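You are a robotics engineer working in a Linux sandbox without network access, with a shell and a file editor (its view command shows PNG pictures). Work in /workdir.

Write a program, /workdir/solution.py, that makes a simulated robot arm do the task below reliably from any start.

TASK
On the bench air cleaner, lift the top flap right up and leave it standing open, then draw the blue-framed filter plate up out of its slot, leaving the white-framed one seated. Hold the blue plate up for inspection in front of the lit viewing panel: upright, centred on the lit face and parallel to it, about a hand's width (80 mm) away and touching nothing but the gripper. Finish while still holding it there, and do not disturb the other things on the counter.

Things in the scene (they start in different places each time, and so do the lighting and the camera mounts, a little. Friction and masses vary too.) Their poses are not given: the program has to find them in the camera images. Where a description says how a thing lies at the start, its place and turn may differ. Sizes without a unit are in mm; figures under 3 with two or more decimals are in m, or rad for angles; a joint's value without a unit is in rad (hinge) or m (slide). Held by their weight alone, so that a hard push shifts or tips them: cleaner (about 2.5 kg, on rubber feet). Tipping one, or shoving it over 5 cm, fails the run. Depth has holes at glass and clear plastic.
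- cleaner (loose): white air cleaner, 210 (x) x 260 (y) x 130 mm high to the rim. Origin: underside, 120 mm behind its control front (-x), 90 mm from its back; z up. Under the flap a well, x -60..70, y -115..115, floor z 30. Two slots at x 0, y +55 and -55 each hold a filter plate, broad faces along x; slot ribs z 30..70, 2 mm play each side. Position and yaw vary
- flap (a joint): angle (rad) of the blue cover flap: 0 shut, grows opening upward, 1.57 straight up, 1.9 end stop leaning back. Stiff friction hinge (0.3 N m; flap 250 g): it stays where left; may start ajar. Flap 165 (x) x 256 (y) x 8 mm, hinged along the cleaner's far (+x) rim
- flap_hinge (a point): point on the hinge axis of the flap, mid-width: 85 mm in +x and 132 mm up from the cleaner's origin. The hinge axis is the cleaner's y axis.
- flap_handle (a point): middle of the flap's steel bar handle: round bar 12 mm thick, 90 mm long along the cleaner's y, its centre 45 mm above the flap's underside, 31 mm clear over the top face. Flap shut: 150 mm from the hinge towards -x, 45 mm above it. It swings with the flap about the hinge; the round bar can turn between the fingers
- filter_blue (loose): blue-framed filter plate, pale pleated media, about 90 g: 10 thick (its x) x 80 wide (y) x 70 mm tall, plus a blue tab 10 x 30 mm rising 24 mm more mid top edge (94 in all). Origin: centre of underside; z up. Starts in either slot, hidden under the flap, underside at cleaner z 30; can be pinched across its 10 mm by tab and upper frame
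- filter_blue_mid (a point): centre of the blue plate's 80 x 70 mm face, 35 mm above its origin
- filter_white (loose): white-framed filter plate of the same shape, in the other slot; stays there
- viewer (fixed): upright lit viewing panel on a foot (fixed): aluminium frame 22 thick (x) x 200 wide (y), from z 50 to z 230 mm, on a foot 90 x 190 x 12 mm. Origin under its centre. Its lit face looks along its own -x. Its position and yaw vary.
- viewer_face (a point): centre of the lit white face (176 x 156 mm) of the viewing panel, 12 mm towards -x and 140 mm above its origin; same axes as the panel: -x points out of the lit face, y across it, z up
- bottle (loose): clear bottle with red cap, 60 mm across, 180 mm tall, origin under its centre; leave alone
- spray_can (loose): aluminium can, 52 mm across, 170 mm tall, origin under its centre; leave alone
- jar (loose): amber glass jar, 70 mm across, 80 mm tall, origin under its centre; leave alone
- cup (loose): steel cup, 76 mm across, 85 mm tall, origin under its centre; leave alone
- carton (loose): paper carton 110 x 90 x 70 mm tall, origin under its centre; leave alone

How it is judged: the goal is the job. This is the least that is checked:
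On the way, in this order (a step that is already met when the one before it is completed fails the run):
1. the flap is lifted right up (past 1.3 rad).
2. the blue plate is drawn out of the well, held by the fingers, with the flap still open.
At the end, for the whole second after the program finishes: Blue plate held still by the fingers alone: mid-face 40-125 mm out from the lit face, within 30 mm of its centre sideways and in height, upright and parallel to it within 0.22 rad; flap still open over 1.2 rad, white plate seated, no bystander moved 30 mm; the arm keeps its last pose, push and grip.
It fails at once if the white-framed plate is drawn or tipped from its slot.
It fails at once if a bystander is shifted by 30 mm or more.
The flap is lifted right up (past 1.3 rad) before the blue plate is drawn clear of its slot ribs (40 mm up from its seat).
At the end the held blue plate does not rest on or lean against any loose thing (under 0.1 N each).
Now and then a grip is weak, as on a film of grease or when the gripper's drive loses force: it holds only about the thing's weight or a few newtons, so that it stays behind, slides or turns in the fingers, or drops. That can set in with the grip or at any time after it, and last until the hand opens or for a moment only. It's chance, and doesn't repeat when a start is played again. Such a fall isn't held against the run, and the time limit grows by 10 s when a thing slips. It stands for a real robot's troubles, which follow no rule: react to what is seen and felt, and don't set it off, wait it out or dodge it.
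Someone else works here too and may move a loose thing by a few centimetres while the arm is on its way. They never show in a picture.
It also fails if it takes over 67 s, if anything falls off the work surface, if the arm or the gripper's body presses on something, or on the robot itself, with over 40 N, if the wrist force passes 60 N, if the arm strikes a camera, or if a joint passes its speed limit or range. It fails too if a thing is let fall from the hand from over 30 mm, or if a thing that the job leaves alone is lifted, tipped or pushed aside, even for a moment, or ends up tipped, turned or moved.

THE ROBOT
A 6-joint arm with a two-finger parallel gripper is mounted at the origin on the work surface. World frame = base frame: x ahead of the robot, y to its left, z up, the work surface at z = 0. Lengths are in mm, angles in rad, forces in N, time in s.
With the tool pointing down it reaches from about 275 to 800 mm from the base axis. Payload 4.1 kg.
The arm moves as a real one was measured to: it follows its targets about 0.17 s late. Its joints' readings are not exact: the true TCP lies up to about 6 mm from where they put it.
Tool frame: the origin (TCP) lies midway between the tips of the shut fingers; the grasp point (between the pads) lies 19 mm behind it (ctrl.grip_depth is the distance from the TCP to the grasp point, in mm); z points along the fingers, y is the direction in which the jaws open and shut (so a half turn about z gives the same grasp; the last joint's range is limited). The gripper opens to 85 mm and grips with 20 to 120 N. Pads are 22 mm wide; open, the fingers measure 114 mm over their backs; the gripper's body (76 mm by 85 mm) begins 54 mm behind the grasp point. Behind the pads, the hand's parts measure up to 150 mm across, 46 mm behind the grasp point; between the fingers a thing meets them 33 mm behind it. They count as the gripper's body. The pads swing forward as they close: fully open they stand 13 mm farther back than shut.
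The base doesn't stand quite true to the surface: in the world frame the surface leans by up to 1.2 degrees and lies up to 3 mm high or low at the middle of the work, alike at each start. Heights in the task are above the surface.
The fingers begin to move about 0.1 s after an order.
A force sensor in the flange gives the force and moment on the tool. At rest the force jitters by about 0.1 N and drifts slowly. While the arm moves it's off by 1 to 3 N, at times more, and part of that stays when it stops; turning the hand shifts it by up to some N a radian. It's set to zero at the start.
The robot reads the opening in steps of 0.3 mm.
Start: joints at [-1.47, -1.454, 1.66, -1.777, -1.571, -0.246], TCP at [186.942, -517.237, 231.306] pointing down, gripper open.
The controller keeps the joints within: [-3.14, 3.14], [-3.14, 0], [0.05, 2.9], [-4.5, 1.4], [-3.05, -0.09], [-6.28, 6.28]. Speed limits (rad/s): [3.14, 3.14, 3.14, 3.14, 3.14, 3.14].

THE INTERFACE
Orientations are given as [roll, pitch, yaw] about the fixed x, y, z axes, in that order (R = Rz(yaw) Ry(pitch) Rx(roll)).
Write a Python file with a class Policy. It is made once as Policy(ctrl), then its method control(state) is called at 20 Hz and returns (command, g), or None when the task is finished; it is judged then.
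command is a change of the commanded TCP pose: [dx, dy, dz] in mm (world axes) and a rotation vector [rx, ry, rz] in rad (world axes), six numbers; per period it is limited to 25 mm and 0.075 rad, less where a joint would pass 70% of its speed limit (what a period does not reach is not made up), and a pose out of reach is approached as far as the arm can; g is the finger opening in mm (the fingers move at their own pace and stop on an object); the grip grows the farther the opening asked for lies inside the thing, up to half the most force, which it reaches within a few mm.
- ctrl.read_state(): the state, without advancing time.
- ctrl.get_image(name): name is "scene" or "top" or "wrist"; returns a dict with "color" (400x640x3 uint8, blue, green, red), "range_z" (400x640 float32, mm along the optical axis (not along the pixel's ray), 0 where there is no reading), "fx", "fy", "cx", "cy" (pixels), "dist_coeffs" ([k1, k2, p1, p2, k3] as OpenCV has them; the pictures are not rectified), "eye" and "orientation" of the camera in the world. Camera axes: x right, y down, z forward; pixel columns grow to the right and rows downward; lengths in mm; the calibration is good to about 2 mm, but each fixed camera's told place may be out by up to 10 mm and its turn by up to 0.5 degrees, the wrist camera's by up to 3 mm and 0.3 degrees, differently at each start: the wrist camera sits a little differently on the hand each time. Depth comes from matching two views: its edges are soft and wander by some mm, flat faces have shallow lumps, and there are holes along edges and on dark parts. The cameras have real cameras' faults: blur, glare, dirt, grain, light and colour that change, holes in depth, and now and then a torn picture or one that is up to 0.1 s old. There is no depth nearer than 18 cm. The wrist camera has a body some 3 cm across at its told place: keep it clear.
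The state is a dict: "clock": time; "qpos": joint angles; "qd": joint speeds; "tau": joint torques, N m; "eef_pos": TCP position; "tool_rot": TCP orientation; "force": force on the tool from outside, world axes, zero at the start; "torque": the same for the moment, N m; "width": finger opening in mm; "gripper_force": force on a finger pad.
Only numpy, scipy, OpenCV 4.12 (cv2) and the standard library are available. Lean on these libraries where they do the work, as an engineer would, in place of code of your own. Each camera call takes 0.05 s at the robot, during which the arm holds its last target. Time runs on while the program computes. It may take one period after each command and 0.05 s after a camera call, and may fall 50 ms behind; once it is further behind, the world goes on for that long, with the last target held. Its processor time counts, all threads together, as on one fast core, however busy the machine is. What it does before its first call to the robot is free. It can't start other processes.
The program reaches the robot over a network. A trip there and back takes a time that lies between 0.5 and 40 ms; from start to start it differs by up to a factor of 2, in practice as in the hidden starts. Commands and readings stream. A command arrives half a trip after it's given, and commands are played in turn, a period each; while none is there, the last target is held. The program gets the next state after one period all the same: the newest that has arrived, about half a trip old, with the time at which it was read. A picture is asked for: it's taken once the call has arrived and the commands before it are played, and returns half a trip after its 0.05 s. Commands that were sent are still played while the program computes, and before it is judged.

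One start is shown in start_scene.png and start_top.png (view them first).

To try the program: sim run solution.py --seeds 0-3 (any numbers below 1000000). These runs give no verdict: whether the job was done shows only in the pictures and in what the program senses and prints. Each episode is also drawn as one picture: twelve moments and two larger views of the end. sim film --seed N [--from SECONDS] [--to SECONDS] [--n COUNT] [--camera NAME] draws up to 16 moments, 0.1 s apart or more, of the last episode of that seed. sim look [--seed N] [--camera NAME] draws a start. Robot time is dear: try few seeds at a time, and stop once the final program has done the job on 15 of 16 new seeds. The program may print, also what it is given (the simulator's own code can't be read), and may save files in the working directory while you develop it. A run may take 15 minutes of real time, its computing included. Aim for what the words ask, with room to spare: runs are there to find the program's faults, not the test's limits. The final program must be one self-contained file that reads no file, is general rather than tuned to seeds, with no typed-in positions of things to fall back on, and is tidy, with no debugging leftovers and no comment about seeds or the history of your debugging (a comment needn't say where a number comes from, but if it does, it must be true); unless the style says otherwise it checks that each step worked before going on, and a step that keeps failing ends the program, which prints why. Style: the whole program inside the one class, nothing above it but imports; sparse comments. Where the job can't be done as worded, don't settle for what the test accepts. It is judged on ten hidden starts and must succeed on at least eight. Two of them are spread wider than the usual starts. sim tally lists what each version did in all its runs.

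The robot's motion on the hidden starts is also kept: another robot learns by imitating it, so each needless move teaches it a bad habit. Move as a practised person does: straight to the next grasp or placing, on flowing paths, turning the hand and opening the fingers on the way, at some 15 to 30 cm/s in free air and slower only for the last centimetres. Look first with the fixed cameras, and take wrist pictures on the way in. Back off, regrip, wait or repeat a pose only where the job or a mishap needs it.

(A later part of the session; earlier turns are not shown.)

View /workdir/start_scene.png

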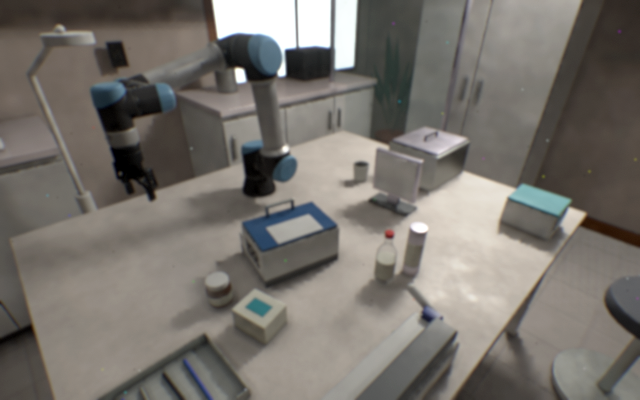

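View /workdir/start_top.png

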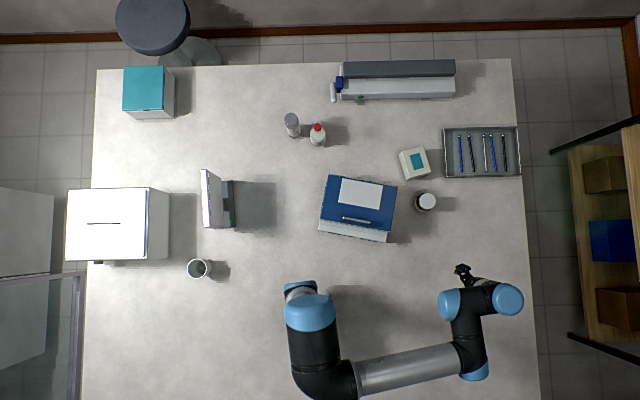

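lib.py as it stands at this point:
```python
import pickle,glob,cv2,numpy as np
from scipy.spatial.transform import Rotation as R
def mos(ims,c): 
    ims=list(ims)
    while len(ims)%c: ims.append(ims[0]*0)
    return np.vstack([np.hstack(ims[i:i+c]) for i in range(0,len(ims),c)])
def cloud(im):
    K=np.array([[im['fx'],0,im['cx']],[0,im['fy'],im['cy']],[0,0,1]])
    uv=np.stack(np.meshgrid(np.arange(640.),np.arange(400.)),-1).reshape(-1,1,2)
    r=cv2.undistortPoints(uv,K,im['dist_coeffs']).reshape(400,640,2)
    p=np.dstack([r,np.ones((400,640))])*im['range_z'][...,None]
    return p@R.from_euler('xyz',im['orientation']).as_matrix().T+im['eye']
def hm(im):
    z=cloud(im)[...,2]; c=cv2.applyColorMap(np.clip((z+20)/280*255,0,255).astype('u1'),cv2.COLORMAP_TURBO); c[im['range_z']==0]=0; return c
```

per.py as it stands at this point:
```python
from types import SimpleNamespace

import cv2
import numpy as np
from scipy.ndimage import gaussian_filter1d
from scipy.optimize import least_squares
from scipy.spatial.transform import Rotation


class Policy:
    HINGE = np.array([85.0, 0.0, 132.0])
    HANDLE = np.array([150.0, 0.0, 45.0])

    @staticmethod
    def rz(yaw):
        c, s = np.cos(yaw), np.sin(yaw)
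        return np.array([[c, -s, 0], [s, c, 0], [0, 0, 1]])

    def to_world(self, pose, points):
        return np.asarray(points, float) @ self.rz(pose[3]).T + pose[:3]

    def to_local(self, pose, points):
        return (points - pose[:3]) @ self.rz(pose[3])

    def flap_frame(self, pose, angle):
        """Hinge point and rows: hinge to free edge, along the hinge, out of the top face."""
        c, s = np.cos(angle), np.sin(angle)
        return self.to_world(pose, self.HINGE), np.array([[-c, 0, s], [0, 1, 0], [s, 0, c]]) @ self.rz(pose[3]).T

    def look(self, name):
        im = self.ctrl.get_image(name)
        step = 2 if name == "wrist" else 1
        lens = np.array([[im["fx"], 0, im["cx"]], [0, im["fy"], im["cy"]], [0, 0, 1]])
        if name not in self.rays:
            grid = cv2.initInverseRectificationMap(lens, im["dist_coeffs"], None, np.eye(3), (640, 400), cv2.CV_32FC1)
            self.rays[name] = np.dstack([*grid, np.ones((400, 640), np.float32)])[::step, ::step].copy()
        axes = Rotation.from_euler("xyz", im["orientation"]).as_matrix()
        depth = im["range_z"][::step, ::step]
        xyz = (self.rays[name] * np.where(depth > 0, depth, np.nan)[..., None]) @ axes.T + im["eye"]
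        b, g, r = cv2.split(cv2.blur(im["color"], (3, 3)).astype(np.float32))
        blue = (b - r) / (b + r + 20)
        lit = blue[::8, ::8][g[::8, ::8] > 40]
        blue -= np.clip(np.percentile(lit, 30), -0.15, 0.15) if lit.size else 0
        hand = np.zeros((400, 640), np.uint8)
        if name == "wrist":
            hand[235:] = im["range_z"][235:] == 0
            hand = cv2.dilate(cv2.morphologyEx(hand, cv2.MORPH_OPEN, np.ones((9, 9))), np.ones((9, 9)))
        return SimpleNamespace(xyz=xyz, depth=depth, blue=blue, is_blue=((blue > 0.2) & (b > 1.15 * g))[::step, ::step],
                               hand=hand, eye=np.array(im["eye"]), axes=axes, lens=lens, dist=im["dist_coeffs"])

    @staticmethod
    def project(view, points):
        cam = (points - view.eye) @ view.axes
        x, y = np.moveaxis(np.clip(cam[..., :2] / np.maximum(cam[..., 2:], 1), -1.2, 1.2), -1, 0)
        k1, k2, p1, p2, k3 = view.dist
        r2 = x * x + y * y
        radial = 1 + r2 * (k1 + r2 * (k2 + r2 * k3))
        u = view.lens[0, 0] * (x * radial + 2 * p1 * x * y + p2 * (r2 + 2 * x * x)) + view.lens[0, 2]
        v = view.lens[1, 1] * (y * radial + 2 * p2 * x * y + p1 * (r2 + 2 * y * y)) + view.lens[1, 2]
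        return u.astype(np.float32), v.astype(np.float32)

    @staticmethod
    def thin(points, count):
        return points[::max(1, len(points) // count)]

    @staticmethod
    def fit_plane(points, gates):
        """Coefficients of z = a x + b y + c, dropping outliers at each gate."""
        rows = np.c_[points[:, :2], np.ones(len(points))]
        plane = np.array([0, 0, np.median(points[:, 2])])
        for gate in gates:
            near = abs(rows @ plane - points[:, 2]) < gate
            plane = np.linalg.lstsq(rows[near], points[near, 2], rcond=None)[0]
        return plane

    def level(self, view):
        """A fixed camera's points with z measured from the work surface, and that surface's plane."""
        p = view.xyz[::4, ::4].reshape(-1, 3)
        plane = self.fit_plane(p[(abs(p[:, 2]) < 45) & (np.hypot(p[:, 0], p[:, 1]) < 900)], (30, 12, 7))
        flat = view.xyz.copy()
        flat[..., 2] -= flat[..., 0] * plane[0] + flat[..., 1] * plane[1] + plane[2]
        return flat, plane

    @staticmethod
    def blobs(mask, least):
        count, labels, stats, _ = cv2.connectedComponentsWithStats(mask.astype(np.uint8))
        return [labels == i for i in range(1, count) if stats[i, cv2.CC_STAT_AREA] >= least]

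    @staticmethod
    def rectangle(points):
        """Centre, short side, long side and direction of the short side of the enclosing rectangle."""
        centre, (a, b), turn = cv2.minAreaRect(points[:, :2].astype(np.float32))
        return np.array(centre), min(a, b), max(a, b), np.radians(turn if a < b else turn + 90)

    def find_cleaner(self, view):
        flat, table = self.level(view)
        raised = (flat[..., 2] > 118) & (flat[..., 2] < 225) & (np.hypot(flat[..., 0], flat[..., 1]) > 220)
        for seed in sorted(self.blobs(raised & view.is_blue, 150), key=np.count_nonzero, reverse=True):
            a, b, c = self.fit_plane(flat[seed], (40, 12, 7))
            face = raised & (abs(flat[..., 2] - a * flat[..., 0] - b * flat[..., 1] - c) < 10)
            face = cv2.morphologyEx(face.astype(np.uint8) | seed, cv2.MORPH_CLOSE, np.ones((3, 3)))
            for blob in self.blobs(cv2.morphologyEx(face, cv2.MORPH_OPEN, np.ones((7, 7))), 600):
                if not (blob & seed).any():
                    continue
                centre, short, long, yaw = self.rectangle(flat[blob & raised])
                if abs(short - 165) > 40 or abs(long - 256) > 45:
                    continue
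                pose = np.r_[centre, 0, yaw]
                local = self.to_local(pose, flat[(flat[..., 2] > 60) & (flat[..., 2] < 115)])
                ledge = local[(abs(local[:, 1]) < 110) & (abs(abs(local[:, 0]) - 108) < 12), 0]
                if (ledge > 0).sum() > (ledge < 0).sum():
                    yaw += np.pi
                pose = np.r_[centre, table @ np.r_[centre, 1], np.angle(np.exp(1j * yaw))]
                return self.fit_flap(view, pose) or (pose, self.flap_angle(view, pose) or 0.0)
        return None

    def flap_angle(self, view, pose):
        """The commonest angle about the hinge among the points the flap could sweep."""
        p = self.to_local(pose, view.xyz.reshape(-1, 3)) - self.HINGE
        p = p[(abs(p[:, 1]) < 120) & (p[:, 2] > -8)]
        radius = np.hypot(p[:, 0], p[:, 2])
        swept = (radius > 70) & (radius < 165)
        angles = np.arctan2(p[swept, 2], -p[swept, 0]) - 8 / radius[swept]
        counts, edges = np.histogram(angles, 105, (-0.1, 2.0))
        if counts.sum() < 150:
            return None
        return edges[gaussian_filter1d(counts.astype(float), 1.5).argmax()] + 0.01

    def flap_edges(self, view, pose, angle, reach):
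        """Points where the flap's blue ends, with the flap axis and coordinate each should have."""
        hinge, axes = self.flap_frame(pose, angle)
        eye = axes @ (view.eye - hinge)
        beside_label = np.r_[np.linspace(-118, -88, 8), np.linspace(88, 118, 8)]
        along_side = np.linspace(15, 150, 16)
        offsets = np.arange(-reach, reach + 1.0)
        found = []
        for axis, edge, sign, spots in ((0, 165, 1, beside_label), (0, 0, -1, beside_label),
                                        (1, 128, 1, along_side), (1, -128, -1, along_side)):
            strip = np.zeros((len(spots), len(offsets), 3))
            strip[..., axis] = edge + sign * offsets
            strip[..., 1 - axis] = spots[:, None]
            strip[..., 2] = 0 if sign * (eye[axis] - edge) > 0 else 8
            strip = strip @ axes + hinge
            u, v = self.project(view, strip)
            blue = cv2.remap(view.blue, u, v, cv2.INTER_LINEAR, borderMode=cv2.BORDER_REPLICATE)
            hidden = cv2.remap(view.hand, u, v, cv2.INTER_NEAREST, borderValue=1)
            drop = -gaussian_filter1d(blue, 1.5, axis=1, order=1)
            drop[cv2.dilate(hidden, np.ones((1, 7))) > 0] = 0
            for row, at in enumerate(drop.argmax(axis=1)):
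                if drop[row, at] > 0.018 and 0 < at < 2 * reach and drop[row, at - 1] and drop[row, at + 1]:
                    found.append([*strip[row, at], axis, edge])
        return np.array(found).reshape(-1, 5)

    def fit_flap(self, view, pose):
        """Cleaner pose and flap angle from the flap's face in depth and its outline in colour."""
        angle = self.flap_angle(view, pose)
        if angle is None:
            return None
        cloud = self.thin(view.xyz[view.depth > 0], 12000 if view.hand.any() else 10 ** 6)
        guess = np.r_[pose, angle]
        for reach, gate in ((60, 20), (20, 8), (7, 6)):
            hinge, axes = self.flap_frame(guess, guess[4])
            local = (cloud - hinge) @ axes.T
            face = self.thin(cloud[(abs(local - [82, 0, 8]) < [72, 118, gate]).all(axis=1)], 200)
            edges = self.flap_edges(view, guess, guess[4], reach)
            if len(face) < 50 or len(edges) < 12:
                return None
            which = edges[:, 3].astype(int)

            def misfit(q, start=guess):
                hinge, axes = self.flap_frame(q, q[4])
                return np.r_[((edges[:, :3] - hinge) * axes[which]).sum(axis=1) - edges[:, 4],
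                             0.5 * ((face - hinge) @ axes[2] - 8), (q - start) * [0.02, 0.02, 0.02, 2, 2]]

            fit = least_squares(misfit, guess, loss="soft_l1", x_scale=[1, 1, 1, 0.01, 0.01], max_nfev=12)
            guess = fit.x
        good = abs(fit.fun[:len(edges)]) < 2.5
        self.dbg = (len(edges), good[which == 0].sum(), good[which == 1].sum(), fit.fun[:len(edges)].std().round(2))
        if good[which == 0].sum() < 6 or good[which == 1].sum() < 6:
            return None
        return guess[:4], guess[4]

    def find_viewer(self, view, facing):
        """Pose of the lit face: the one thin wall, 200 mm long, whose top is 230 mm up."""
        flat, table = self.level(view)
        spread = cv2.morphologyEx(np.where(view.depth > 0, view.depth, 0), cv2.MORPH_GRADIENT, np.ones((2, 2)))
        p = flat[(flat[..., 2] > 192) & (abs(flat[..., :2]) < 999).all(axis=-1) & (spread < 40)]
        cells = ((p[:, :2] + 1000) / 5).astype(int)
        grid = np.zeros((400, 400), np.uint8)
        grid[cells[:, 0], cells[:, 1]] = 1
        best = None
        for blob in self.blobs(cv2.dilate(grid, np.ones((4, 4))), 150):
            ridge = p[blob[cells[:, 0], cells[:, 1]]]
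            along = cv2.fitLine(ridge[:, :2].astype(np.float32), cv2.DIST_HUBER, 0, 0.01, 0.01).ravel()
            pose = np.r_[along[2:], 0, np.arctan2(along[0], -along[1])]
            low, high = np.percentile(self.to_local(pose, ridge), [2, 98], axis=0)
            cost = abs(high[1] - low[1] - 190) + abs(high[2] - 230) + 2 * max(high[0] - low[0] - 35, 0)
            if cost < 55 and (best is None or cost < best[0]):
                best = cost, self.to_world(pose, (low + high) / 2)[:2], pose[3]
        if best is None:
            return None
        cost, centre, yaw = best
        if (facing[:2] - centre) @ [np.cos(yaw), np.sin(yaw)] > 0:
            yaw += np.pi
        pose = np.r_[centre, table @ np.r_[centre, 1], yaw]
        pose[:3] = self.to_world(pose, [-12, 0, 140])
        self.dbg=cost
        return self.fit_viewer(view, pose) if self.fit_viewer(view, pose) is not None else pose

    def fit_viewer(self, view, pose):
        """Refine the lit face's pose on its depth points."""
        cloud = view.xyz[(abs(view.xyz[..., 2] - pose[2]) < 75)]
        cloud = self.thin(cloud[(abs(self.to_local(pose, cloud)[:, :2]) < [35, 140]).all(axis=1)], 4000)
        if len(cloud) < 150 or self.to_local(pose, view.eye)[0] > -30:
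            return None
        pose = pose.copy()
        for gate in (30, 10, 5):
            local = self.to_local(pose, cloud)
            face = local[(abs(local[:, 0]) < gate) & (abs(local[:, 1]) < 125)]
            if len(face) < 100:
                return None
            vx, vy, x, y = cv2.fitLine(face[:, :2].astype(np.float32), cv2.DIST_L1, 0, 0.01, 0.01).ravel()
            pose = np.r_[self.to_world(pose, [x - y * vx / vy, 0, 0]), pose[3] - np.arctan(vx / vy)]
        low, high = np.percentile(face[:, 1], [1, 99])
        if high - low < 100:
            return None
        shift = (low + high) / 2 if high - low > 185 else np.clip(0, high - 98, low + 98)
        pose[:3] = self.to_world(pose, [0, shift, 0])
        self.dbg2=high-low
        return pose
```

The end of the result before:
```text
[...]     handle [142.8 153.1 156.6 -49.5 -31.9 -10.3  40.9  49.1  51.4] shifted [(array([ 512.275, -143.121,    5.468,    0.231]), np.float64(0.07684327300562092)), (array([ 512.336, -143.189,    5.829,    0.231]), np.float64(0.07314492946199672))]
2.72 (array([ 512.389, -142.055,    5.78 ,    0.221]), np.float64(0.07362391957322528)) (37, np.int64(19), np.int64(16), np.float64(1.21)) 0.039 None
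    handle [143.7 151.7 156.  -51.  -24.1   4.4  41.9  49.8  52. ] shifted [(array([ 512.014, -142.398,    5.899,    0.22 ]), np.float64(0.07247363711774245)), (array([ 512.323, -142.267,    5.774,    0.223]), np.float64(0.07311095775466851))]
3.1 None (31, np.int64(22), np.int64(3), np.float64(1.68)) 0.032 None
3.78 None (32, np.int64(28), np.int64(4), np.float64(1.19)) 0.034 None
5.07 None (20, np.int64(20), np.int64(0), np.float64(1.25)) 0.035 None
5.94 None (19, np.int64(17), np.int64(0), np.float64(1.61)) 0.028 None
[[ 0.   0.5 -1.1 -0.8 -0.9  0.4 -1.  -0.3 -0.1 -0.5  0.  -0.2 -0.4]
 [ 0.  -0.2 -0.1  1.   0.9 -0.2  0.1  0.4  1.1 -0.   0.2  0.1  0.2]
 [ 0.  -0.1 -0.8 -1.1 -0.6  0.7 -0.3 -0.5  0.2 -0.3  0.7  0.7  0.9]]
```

```bash
cd /workdir; cat > t2.py <<'E'
from lib import *; import time,sys
from per import Policy
np.set_printoptions(precision=2,suppress=True,linewidth=200)
class C:
    def get_image(s,n): return s.im
p=Policy();p.ctrl=C();p.rays={}
def V(im,n): p.ctrl.im=im; return p.look(n)
for f,idx,pose,ang in (('data/p1_14350.pkl',(5,6,7),[621.5,-43.9,5.6,-.238],-.008),('data/p1_14531.pkl',(8,9,10,11),[512.3,-142.1,5.7,.221],.074)):
    log,ims=pickle.load(open(f,'rb'));pose=np.array(pose)
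    for i in idx:
      for mode in (0,1):
        v=V(ims[i],'wrist')
        if mode:
            c=ims[i]['color'].astype('f4');v.blue=(c[...,0]-c[...,2])/200
        E=p.flap_edges(v,pose,ang,8);h,ax=p.flap_frame(pose,ang);L=(E[:,:3]-h)@ax.T
        print(i,mode,{e:(round(float(np.mean(L[E[:,4]==e,int(abs(e)==128)])),1),int((E[:,4]==e).sum())) for e in(165,0,128,-128) if (E[:,4]==e).any()})
      L=(v.xyz.reshape(-1,3)-h)@ax.T;L=L[(abs(L-[150,0,50])<[15,35,4]).all(1)];print('   handle',np.percentile(L[:,0],[2,50,98]) if len(L) else 0)
E
python3 t2.py
```

```text
5 0 {165: (165.0, 8), -128: (-126.0, 11)}
5 1 {165: (166.0, 8), -128: (-126.0, 11)}
   handle [146.03 151.52 155.55]
6 0 {165: (164.8, 16), 0: (1.0, 5), 128: (126.4, 14), -128: (-126.2, 9)}
6 1 {165: (164.9, 16), 0: (1.0, 5), 128: (126.6, 14), -128: (-126.9, 9)}
   handle [145.52 149.67 154.88]
7 0 {165: (163.0, 16), 0: (1.0, 8), 128: (127.4, 16), -128: (-124.0, 9)}
7 1 {165: (163.0, 16), 0: (1.0, 8), 128: (127.4, 16), -128: (-124.0, 9)}
   handle [145.41 148.94 154.08]
8 0 {165: (164.3, 14), 0: (2.7, 7), -128: (-128.0, 16)}
8 1 {165: (163.7, 14), 0: (2.3, 11), -128: (-128.0, 16)}
   handle [146.03 151.51 155.89]
9 0 {165: (164.8, 16), 0: (2.3, 11), 128: (124.0, 3)}
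9 1 {165: (164.0, 16), 0: (2.3, 11), 128: (125.0, 3)}
   handle [145.92 150.99 155.32]
10 0 {165: (164.9, 16), 0: (2.4, 13), 128: (124.5, 4)}
10 1 {165: (164.1, 16), 0: (1.4, 13), 128: (125.0, 4)}
   handle [145.59 150.86 155.66]
11 0 {165: (165.0, 13), 0: (2.3, 7)}
11 1 {165: (164.5, 13), 0: (2.3, 7)}
   handle [145.62 151.18 155.29]
```

```bash
cd /workdir; cat > solution.py <<'E'
from itertools import product
from types import SimpleNamespace

import cv2
import numpy as np
from scipy.ndimage import gaussian_filter1d
from scipy.optimize import least_squares
from scipy.spatial.transform import Rotation


class Policy:
    """Opens the cleaner's flap, draws the blue plate and holds it before the viewer.

    Lengths are in mm. The pose of an upright thing is [x, y, z, yaw].
    """

    DT = 0.05
    SPEED, CREEP, ACCEL, TURN_RATE = 260.0, 70.0, 750.0, 1.1
    TRIES = 4
    UP = np.array([0.0, 0.0, 1.0])
    HINGE = np.array([85.0, 0.0, 132.0])
    HANDLE = np.array([150.0, 0.0, 45.0])
    FLAP_OPEN = 1.66
    BAR_DEPTH = 15.0
    PINCH_HEIGHT = 60.0

    class Failed(Exception):
        pass

    def __init__(self, ctrl):
        cv2.setNumThreads(1)
        self.ctrl = ctrl
        self.rays = {}
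        self.grip = 85.0
        self.speed = 0.0
        self.steps = self.job()

    def control(self, state):
        self.state = state
        try:
            return next(self.steps, None)
        except self.Failed as reason:
            print(f"Stopped at {state['clock']:.1f} s: {reason}")
            return None

    # The job

    def job(self):
        self.pos = np.array(self.state["eef_pos"], float)
        self.rot = Rotation.from_euler("xyz", self.state["tool_rot"])
        self.survey()
        yield from self.open_flap()
        yield from self.pinch_plate()
        yield from self.present_plate()

    def survey(self):
        for _ in range(self.TRIES):
            top, scene = self.look("top"), self.look("scene")
            cleaner = self.find_cleaner(top)
            viewers = [v for v in (self.find_viewer(view, scene.eye) for view in (top, scene)) if v is not None]
            if cleaner and viewers:
                break
        else:
            raise self.Failed("the fixed cameras do not show both the cleaner and the viewer")
        self.cleaner, self.angle = cleaner
        self.viewer = viewers[0]
        if np.linalg.norm(viewers[-1] - viewers[0]) < 50:
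            self.viewer = np.mean(viewers, axis=0)
        self.heights = []
        self.bystanders = self.find_bystanders(top)

    def open_flap(self):
        for _ in range(self.TRIES):
            self.grip = 40 - 10 * self.angle
            self.seen = False

            def route():
                goal = self.handle_tcp(self.angle)
                return [(goal + 100 * self.UP, 120, 60)], goal, self.jaws_along(self.cleaner[3])

            if not (yield from self.glide(route, self.watch_flap, (190, 120, 65), sight=True)):
                yield from self.back_off(self.handle_tcp(self.angle)[2] + 90, self.watch_flap)
                continue
            rest = self.state["force"].copy()
            if (yield from self.close(12, 8)) and (yield from self.swing_flap(rest)):
                self.grip = 23
                yield from self.hold(2)
                return
            print("The handle is not in the fingers: taking it again")
            self.grip = 30
            yield from self.hold(3)
            yield from self.back_off(self.pos[2] + 60, self.watch_flap)
        raise self.Failed("the flap could not be lifted")

    def watch_flap(self):
        found = self.fit_flap(self.look("wrist"), self.cleaner)
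        if found:
            self.cleaner, self.angle = found
            self.heights.append(self.cleaner[2])
            self.cleaner[2] = np.median(self.heights)
            self.seen = True

    def swing_flap(self, rest):
        """Carry the handle round the hinge, giving way to any force that is not along the arc."""
        radius = np.linalg.norm(self.HANDLE)
        give = self.pos - self.handle_tcp(self.angle)
        speed = 0.0
        while self.angle < self.FLAP_OPEN:
            if self.state["width"] < 9.5:
                return False
            left = (self.FLAP_OPEN - self.angle) * radius
            speed = min(speed + 400 * self.DT, 170, np.sqrt(800 * left) + 5)
            self.angle = min(self.angle + speed * self.DT / radius, self.FLAP_OPEN)
            _, axes = self.flap_frame(self.cleaner, self.angle)
            force = self.state["force"] - rest
            if np.linalg.norm(force) > 40:
                return False
            for axis in (self.HANDLE @ axes / radius, axes[1]):
                push = force @ axis
                give += axis * np.clip(0.04 * (push - np.clip(push, -4, 4)), -1, 1)
            yield self.command(self.handle_tcp(self.angle) + give, self.rot)
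        yield from self.hold(2)
        return self.state["width"] > 9.5

    def pinch_plate(self):
        self.plate = self.cleaner + 30 * np.r_[self.UP, 0]
        self.watch_plate()
        self.seen = False
        flap_top = self.cleaner[2] + 297
        start = self.pos.copy()

        def route():
            goal = self.to_world(self.plate, [0, 0, self.PINCH_HEIGHT])
            corners = [(np.r_[start[:2], flap_top + 40], 35, 50), (np.r_[goal[:2], flap_top + 40], 80, 120)]
            if self.pos[2] > flap_top + 10:
                self.grip = 32
            return corners, goal, self.jaws_along(self.plate[3])

        if not (yield from self.glide(route, self.watch_plate, (230, 150, 85), sight=True)):
            raise self.Failed("no plate")
        if not (yield from self.close(10, 0)):
            raise self.Failed("no grip")

    def watch_plate(self):
        view = self.look("wrist")
        plate = self.fit_seated_plate(view)
        if plate is not None:
            local = self.to_local(self.cleaner, plate[:3])
            seat = np.array([0, np.copysign(55, local[1]), 30])
            if np.linalg.norm((local - seat)[:2]) > 9:
                self.cleaner = np.r_[self.to_world(plate, -seat)[:2], self.cleaner[2], plate[3]]
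            self.plate = plate
            self.seen = True

    def present_plate(self):
        self.mid = np.array([0, 0, self.PINCH_HEIGHT - 35])
        start = self.pos.copy()
        self.plan_hold()
        via, height = self.plan_carry(start)

        def route():
            return self.carry_corners(start, via, height), self.hold_pos, self.hold_rot

        yield from self.glide(route, self.watch_viewer, (230, 150, 90))
        yield from self.hold(6)
        self.watch_viewer()

    def watch_viewer(self):
        viewer = self.fit_viewer(self.look("wrist"), self.viewer)
        if viewer is not None:
            self.viewer = viewer
            self.plan_hold()

    # Planning

    def handle_tcp(self, angle):
        hinge, axes = self.flap_frame(self.cleaner, angle)
        return hinge + self.HANDLE @ axes - self.BAR_DEPTH * self.UP

    def jaws_along(self, yaw):
        """Hand pointing down with its jaws along yaw, the nearer way round."""
        turns = [Rotation.from_euler("xyz", [np.pi, 0, yaw + side * np.pi / 2]) for side in (-1, 1)]
        return min(turns, key=lambda r: (r * self.rot.inv()).magnitude())

    def obstacles(self):
        """Boxes as (centre, axes as rows, half sizes)."""
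        hinge, axes = self.flap_frame(self.cleaner, self.angle)
        return [(self.to_world(self.cleaner, [-15, 0, 65]), self.rz(self.cleaner[3]).T, [105, 130, 65]),
                (hinge + np.array([82, 0, 4]) @ axes, axes, [83, 128, 8]),
                (hinge + np.array([150, 0, 28]) @ axes, axes, [8, 50, 24]),
                (self.to_world(self.viewer, [12, 0, -25]), self.rz(self.viewer[3]).T, [12, 100, 115]),
                *self.bystanders]

    @staticmethod
    def box_distance(local, half):
        over = abs(local) - half
        return np.linalg.norm(np.maximum(over, 0), axis=-1) + np.minimum(over.max(axis=-1), 0)

    def clearance(self, positions, rotations):
        """Least gap between the hand with its plate and the surroundings, for each pose."""
        hand = [(x * a, y * b, z) for a, b, z in ((11, 21, 0), (20, 38, -50), (20, 52, -68), (20, 65, -88),
                                                  (38, 43, -75), (42, 42, -150), (45, 45, -200))
                for x in (-1, 0, 1) for y in (-1, 1)]
        camera = [(85, y, z) for y in (-25, 10) for z in (-120, -160)]
        plate = self.mid + list(product((-40, -20, 0, 20, 40), (-5, 5), (-35, 0, 35)))
        body = np.vstack([hand, camera, plate])
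        points = positions[:, None] + body @ np.swapaxes(rotations.as_matrix(), -1, -2)
        near = [box for box in self.obstacles()
                if self.box_distance((positions - box[0]) @ box[1].T, box[2]).min() < 250]
        return np.min([self.box_distance((points - c) @ axes.T, half).min(axis=1) for c, axes, half in near], axis=0)

    def plan_hold(self):
        """The pose nearest to 80 mm before the face's centre that leaves room all round."""
        turns = [Rotation.from_euler("xyz", [np.pi, 0, self.viewer[3] + side * np.pi / 2]) for side in (-1, 1)]
        self.hold_rot = min(turns, key=lambda r: r.apply([1, 0, 0]) @ self.viewer[:3] - r.apply([1, 0, 0])[2])
        spots = np.array(list(product(np.arange(-104, -50, 4.0), (-16, -8, 0, 8, 16), (0, 8, 16))))
        positions = self.to_world(self.viewer, spots) - self.hold_rot.apply(self.mid)
        gaps = self.clearance(positions, self.hold_rot)
        cost = (((spots - [-80, 0, 0]) * [1, 2, 2]) ** 2).sum(axis=1) + 60 * np.maximum(15 - gaps, 0) ** 2
        self.hold_pos, self.hold_gap = positions[cost.argmin()], gaps[cost.argmin()]

    def carry_corners(self, start, via, height):
        rim = self.cleaner[2] + 130 + self.PINCH_HEIGHT + 8
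        corners = [(np.r_[start[:2], height], max(height - rim, 10), 70)]
        if via is not None:
            corners.append((np.r_[via[:2], height], 70, 70))
        drop = height - self.hold_pos[2]
        return corners + [(np.r_[self.hold_pos[:2], height], np.clip(2 * self.hold_gap, 30, 110), drop - 10)]

    def plan_carry(self, start):
        """The shortest of a few ways over the rim and past the flap that keeps clear."""
        side = np.sign(self.to_local(self.cleaner, self.hold_pos)[1])
        vias = [None] + [self.to_world(self.cleaner, [0, side * y, 0]) for y in (140, 200)]
        turn = (self.hold_rot * self.rot.inv()).as_rotvec()
        options = []
        for via, lift in product(vias, (230, 265, 320, 385)):
            height = self.cleaner[2] + lift
            path, run = self.rounded(start, self.carry_corners(start, via, height), self.hold_pos, 40)
            rots = Rotation.from_rotvec(np.outer(self.turned(run, run[-1], 110), turn)) * self.rot
            gap = self.clearance(path, rots)[run > 125].min()
            options.append((run[-1] + 30 * max(min(25, self.hold_gap - 2) - gap, 0), via, height))
        return min(options, key=lambda option: option[0])[1:]

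    # Motion

    def command(self, pos, rot):
        step = np.r_[pos - self.pos, (rot * self.rot.inv()).as_rotvec()]
        step /= max(1, np.linalg.norm(step[:3]) / 22, np.linalg.norm(step[3:]) / 0.07)
        self.pos = self.pos + step[:3]
        self.rot = Rotation.from_rotvec(step[3:]) * self.rot
        return step, self.grip

    def hold(self, periods):
        for _ in range(periods):
            yield self.command(self.pos, self.rot)

    def close(self, thickness, opening):
        self.grip = opening
        widths = []
        while len(widths) < 5 or (widths[-3] - widths[-1] > 0.5 and len(widths) < 40):
            yield from self.hold(1)
            widths.append(self.state["width"])
        return abs(widths[-1] - thickness) < 2.8

    @staticmethod
    def rounded(start, corners, goal, count=120):
        """Evenly spaced points, and the distance run, on a polyline whose corners (point, cut in, cut out) are rounded."""
        knots = [start] + [corner[0] for corner in corners] + [goal]
        legs = np.diff(knots, axis=0)
        cuts = np.array([(0, 0)] + [corner[1:] for corner in corners] + [(0, 0)], float).clip(0)
        room = np.maximum(np.linalg.norm(legs, axis=1), cuts[:-1, 1] + cuts[1:, 0]) + 1e-9
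        t = np.linspace(0, 1, 24)[:, None]
        bends = [knots[i] - (1 - t) ** 2 * legs[i - 1] * cuts[i, 0] / room[i - 1] + t ** 2 * legs[i] * cuts[i, 1] / room[i]
                 for i in range(1, len(knots) - 1)]
        line = np.vstack([start, *bends, goal])
        along = np.r_[0, np.cumsum(np.linalg.norm(np.diff(line, axis=0), axis=1))]
        run = np.linspace(0, max(along[-1], 0.01), count)
        return np.column_stack([np.interp(run, along, line[:, i]) for i in range(3)]), run

    @staticmethod
    def turned(run, length, straight):
        """Share of the hand's turn made after a distance: none in the first straight stretch, all before the end."""
        u = np.clip((run - straight) / max(length - straight - min(60, 0.25 * (length - straight)), 1e-3), 0, 1)
        return u * u * (3 - 2 * u)

    def speed_limits(self, path, run, turn, straight, creep):
        step = run[1]
        bend = np.linalg.norm(np.gradient(np.gradient(path, step, axis=0), step, axis=0), axis=1)
        twist = np.gradient(self.turned(run, run[-1], straight), step) * np.linalg.norm(turn)
        limit = np.minimum(np.sqrt(1.3 * self.ACCEL / (bend + 1e-6)), self.TURN_RATE / (twist + 1e-6)).clip(25, self.SPEED)
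        limit[run > run[-1] - creep] = np.minimum(limit[run > run[-1] - creep], self.CREEP)
        limit[-1] = 10
        return np.sqrt(np.minimum.accumulate((limit ** 2 + 2 * self.ACCEL * run)[::-1])[::-1] - 2 * self.ACCEL * run)

    def glide(self, route, watch=None, marks=(), sight=False, straight=0, creep=25):
        start, start_rot = self.pos.copy(), self.rot
        marks = list(marks)
        corners, goal, rot = route()
        knots = np.array([corner[0] for corner in corners] + [goal])
        turn = (rot * start_rot.inv()).as_rotvec()
        done, speed, rest = 0.0, 0.0, None
        while True:
            corners, goal, rot = route()
            error = np.array([corner[0] for corner in corners] + [goal]) - knots
            worst = np.linalg.norm(error, axis=1).max()
            knots += error * min(0.4, 6 / (worst + 1e-6))
            turn += 0.3 * ((rot * start_rot.inv()).as_rotvec() - turn)
            path, run = self.rounded(start, [(k, *c[1:]) for k, c in zip(knots, corners)], knots[-1])
            left = (1 - done) * run[-1]
            speed = min(speed + self.ACCEL * self.DT, np.interp(done * run[-1] + speed * self.DT / 2, run, self.speed_limits(path, run, turn, straight, creep)))
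            if worst > 4:
                speed = min(speed, max(left - 40, 0) * 90 / worst)
            done = min(done + speed * self.DT / run[-1], 1)
            pos = np.array([np.interp(done * run[-1], run, path[:, i]) for i in range(3)])
            yield self.command(pos, Rotation.from_rotvec(turn * self.turned(done * run[-1], run[-1], straight)) * start_rot)
            if done == 1 and worst < 0.5 and np.linalg.norm(pos - self.pos) < 0.1:
                return True
            if marks and left < marks[0]:
                marks = [mark for mark in marks if mark <= left]
                watch()
                if sight and not marks and not self.seen:
                    return False
            rest = self.state["force"] if rest is None else rest + 0.08 * (self.state["force"] - rest)
            if np.linalg.norm(self.state["force"] - rest) > 14:
                return False

    def back_off(self, height, watch):
        goal = np.r_[self.pos[:2], max(height, self.pos[2])]
        yield from self.glide(lambda: ([], goal, self.rot), creep=0)
        yield from self.hold(3)
        watch()

    # Geometry

E
python3 - <<'E'
s=open('/workdir/per.py').read()
s=s[s.index('    @staticmethod\n    def rz'):]
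import re
s=re.sub(r'\n *self\.dbg.*','',s)
s=s.replace('    def look(self','    # Perception\n\n    def look(self')
s=s.replace("found.append([*strip[row, at], axis, edge])","found.append([*strip[row, at], axis, edge - sign * inset])")
s=s.replace("        found = []\n","        inset = 0.7 + 0.002 * np.linalg.norm(eye)  # blur makes the dark flap look smaller\n        found = []\n")
s=s.replace("if good[which == 0].sum() < 6 or good[which == 1].sum() < 6:","if good[which == 0].sum() < 6 or good.sum() < 14:")
s=s.replace("        return self.fit_viewer(view, pose) if self.fit_viewer(view, pose) is not None else pose","        refined = self.fit_viewer(view, pose)\n        return pose if refined is None else refined")
s+='''
    def find_bystanders(self, view):
        """Generous boxes round everything else that is tall enough to meet the plate."""
        flat = self.level(view)[0][::2, ::2]
        tall = (flat[..., 2] > 90) & (flat[..., 2] < 200) & (np.linalg.norm(flat - self.viewer[:3], axis=-1) < 700)
        p = flat[tall]
        tall[tall] = ((abs(self.to_local(self.cleaner, p)[:, :2] - [-15, 0]) > [125, 150]).any(axis=1)
                      & (abs(self.to_local(self.viewer, p)[:, :2] - [12, 0]) > [45, 130]).any(axis=1))
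        boxes = []
        for blob in self.blobs(tall, 7):
            centre, short, long, yaw = self.rectangle(flat[blob])
            half = np.maximum([short / 2, long / 2, 0], [30, 30, flat[blob][:, 2].max()]) + 10
            boxes.append((np.r_[centre, self.cleaner[2]], self.rz(yaw).T, half))
        return boxes

    def plate_distance(self, local):
        return np.minimum(self.box_distance(local - [0, 0, 35], [5, 40, 35]),
                          self.box_distance(local - [0, 0, 77], [5, 15, 17]))

    def fit_seated_plate(self, view):
        """Pose of the blue plate standing in its slot."""
        p = view.xyz[view.is_blue & (view.depth > 0)]
        local = self.to_local(self.cleaner, p)
        p = p[(abs(local - [0, 0, 103]) < [55, 150, 26]).all(axis=1)]
        if len(p) < 40:
            return None
        p = self.thin(p[np.linalg.norm(p - np.median(p, axis=0), axis=1) < 65], 300)
        if len(p) < 40:
            return None
        guess = np.r_[np.median(p[:, :2], axis=0), self.cleaner[2] + 30, self.cleaner[3]]
        fit = least_squares(lambda q: np.r_[self.plate_distance(self.to_local(q, p)), (q - guess) * [0.3, 0.1, 1, 40]],
                            guess, loss="soft_l1", x_scale=[1, 1, 1, 0.02], max_nfev=15)
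        return fit.x if np.mean(abs(fit.fun) < 3) > 0.6 else None
'''
open('/workdir/solution.py','a').write(s)
E
sed -i 's/yield from self.glide(route, self.watch_viewer, (230, 150, 90))/yield from self.glide(route, self.watch_viewer, (230, 150, 90), straight=110)/' solution.py
cat > wrap.py <<'E'

import pickle, time
_P = Policy
class _C:
    def __init__(s, c, o): s.c = c; s.o = o; s.grip_depth = c.grip_depth
    def get_image(s, n):
        im = s.c.get_image(n); s.o.ims.append(dict(im, name=n, t=s.o.state['clock'], st=s.o.state)); return im
    def read_state(s): return s.c.read_state()
def _f(x):
    if isinstance(x, (tuple, list)): return [_f(a) for a in x]
    if isinstance(x, Rotation): return x.as_euler('xyz').round(2).tolist()
    if isinstance(x, (np.ndarray, float)): return np.round(np.asarray(x, float), 3 if np.size(x) < 2 else 2).tolist()
    return x
class Policy(_P):
    def __init__(s, c):
        s.ims = []; s.log = []; _P.__init__(s, _C(c, s))
        for n in ('find_cleaner', 'find_viewer', 'fit_flap', 'fit_seated_plate', 'fit_viewer', 'plan_carry', 'fit_held_plate','find_loose_plate','plan_pick'):
            if hasattr(s, n): setattr(s, n, s.tr(n, getattr(s, n)))
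    def tr(s, n, f):
        def g(*a, **k):
            t = time.process_time(); r = f(*a, **k)
            s.notes.append('%.2f %s %s %.0fms' % (s.state['clock'], n, _f(r), 1000 * (time.process_time() - t))); return r
        s.notes = []
        return g
    def control(s, st):
        try: r = _P.control(s, st)
        except Exception:
            import traceback; print(traceback.format_exc()); r = None
        if r is None:
            for n in ('scene', 'top', 'wrist'): s.ctrl.get_image(n)
            k = int(s.ims[0]['eye'][2] * 10); print('id', k, 't', st['clock'], 'hold', _f(s.to_local(s.viewer, st['eef_pos'])), _f(getattr(s, 'hold_gap', 0)))
            pickle.dump((s.log, s.ims, s.notes, {a: getattr(s, a, None) for a in ('viewer', 'cleaner', 'plate', 'angle', 'bystanders', 'mid')}), open('/workdir/data/r_%d.pkl' % k, 'wb'))
        else: s.log.append((st, s.pos.copy(), r))
        return r
E
cat > dev.sh <<'E'
cat solution.py wrap.py > dev.py; sim run dev.py --seeds $1
E
cat > show.py <<'E'
from lib import *;import sys
np.set_printoptions(precision=1,suppress=True,linewidth=200)
log,ims,notes,S=pickle.load(open('data/r_%s.pkl'%sys.argv[1],'rb'))
print('\n'.join(notes))
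W=[i for i in ims if i['name']=='wrist']
def lab(w,c): c=c.copy();cv2.putText(c,'%.2f'%w['t'],(5,25),0,.8,(0,0,255),2);return c
cv2.imwrite('pics/w.png',mos([lab(w,w['color']) for w in W]+[ims[-3]['color'],ims[-2]['color']],4 if len(W)>13 else 3))
if len(sys.argv)>2:
    for st,p,r in log:
        if float(sys.argv[2])<st['clock']<float(sys.argv[3]): print('%.2f'%st['clock'],p,st['eef_pos'],'v%.0f'%(np.linalg.norm(r[0][:3])*20),'F',st['force'],'w%.1f g%.1f gf%.1f'%(st['width'],r[1],st['gripper_force']))
E
sh dev.sh 1
```

```text
seed 1: ran (14.05 s, 0.24 s of it while the program computed)
  peaks (forces smoothed over 0.04 s; joint_speed as a share of its limit): {'wrist_N': 19.33, 'joint_speed': 0.49}
  printed:
    id 14531 t 12.4333 hold [-80.22, 0.22, 24.98] 27.459
seed 1 drawn, picture: /workdir/pics/film_11_1.png
1 run
```

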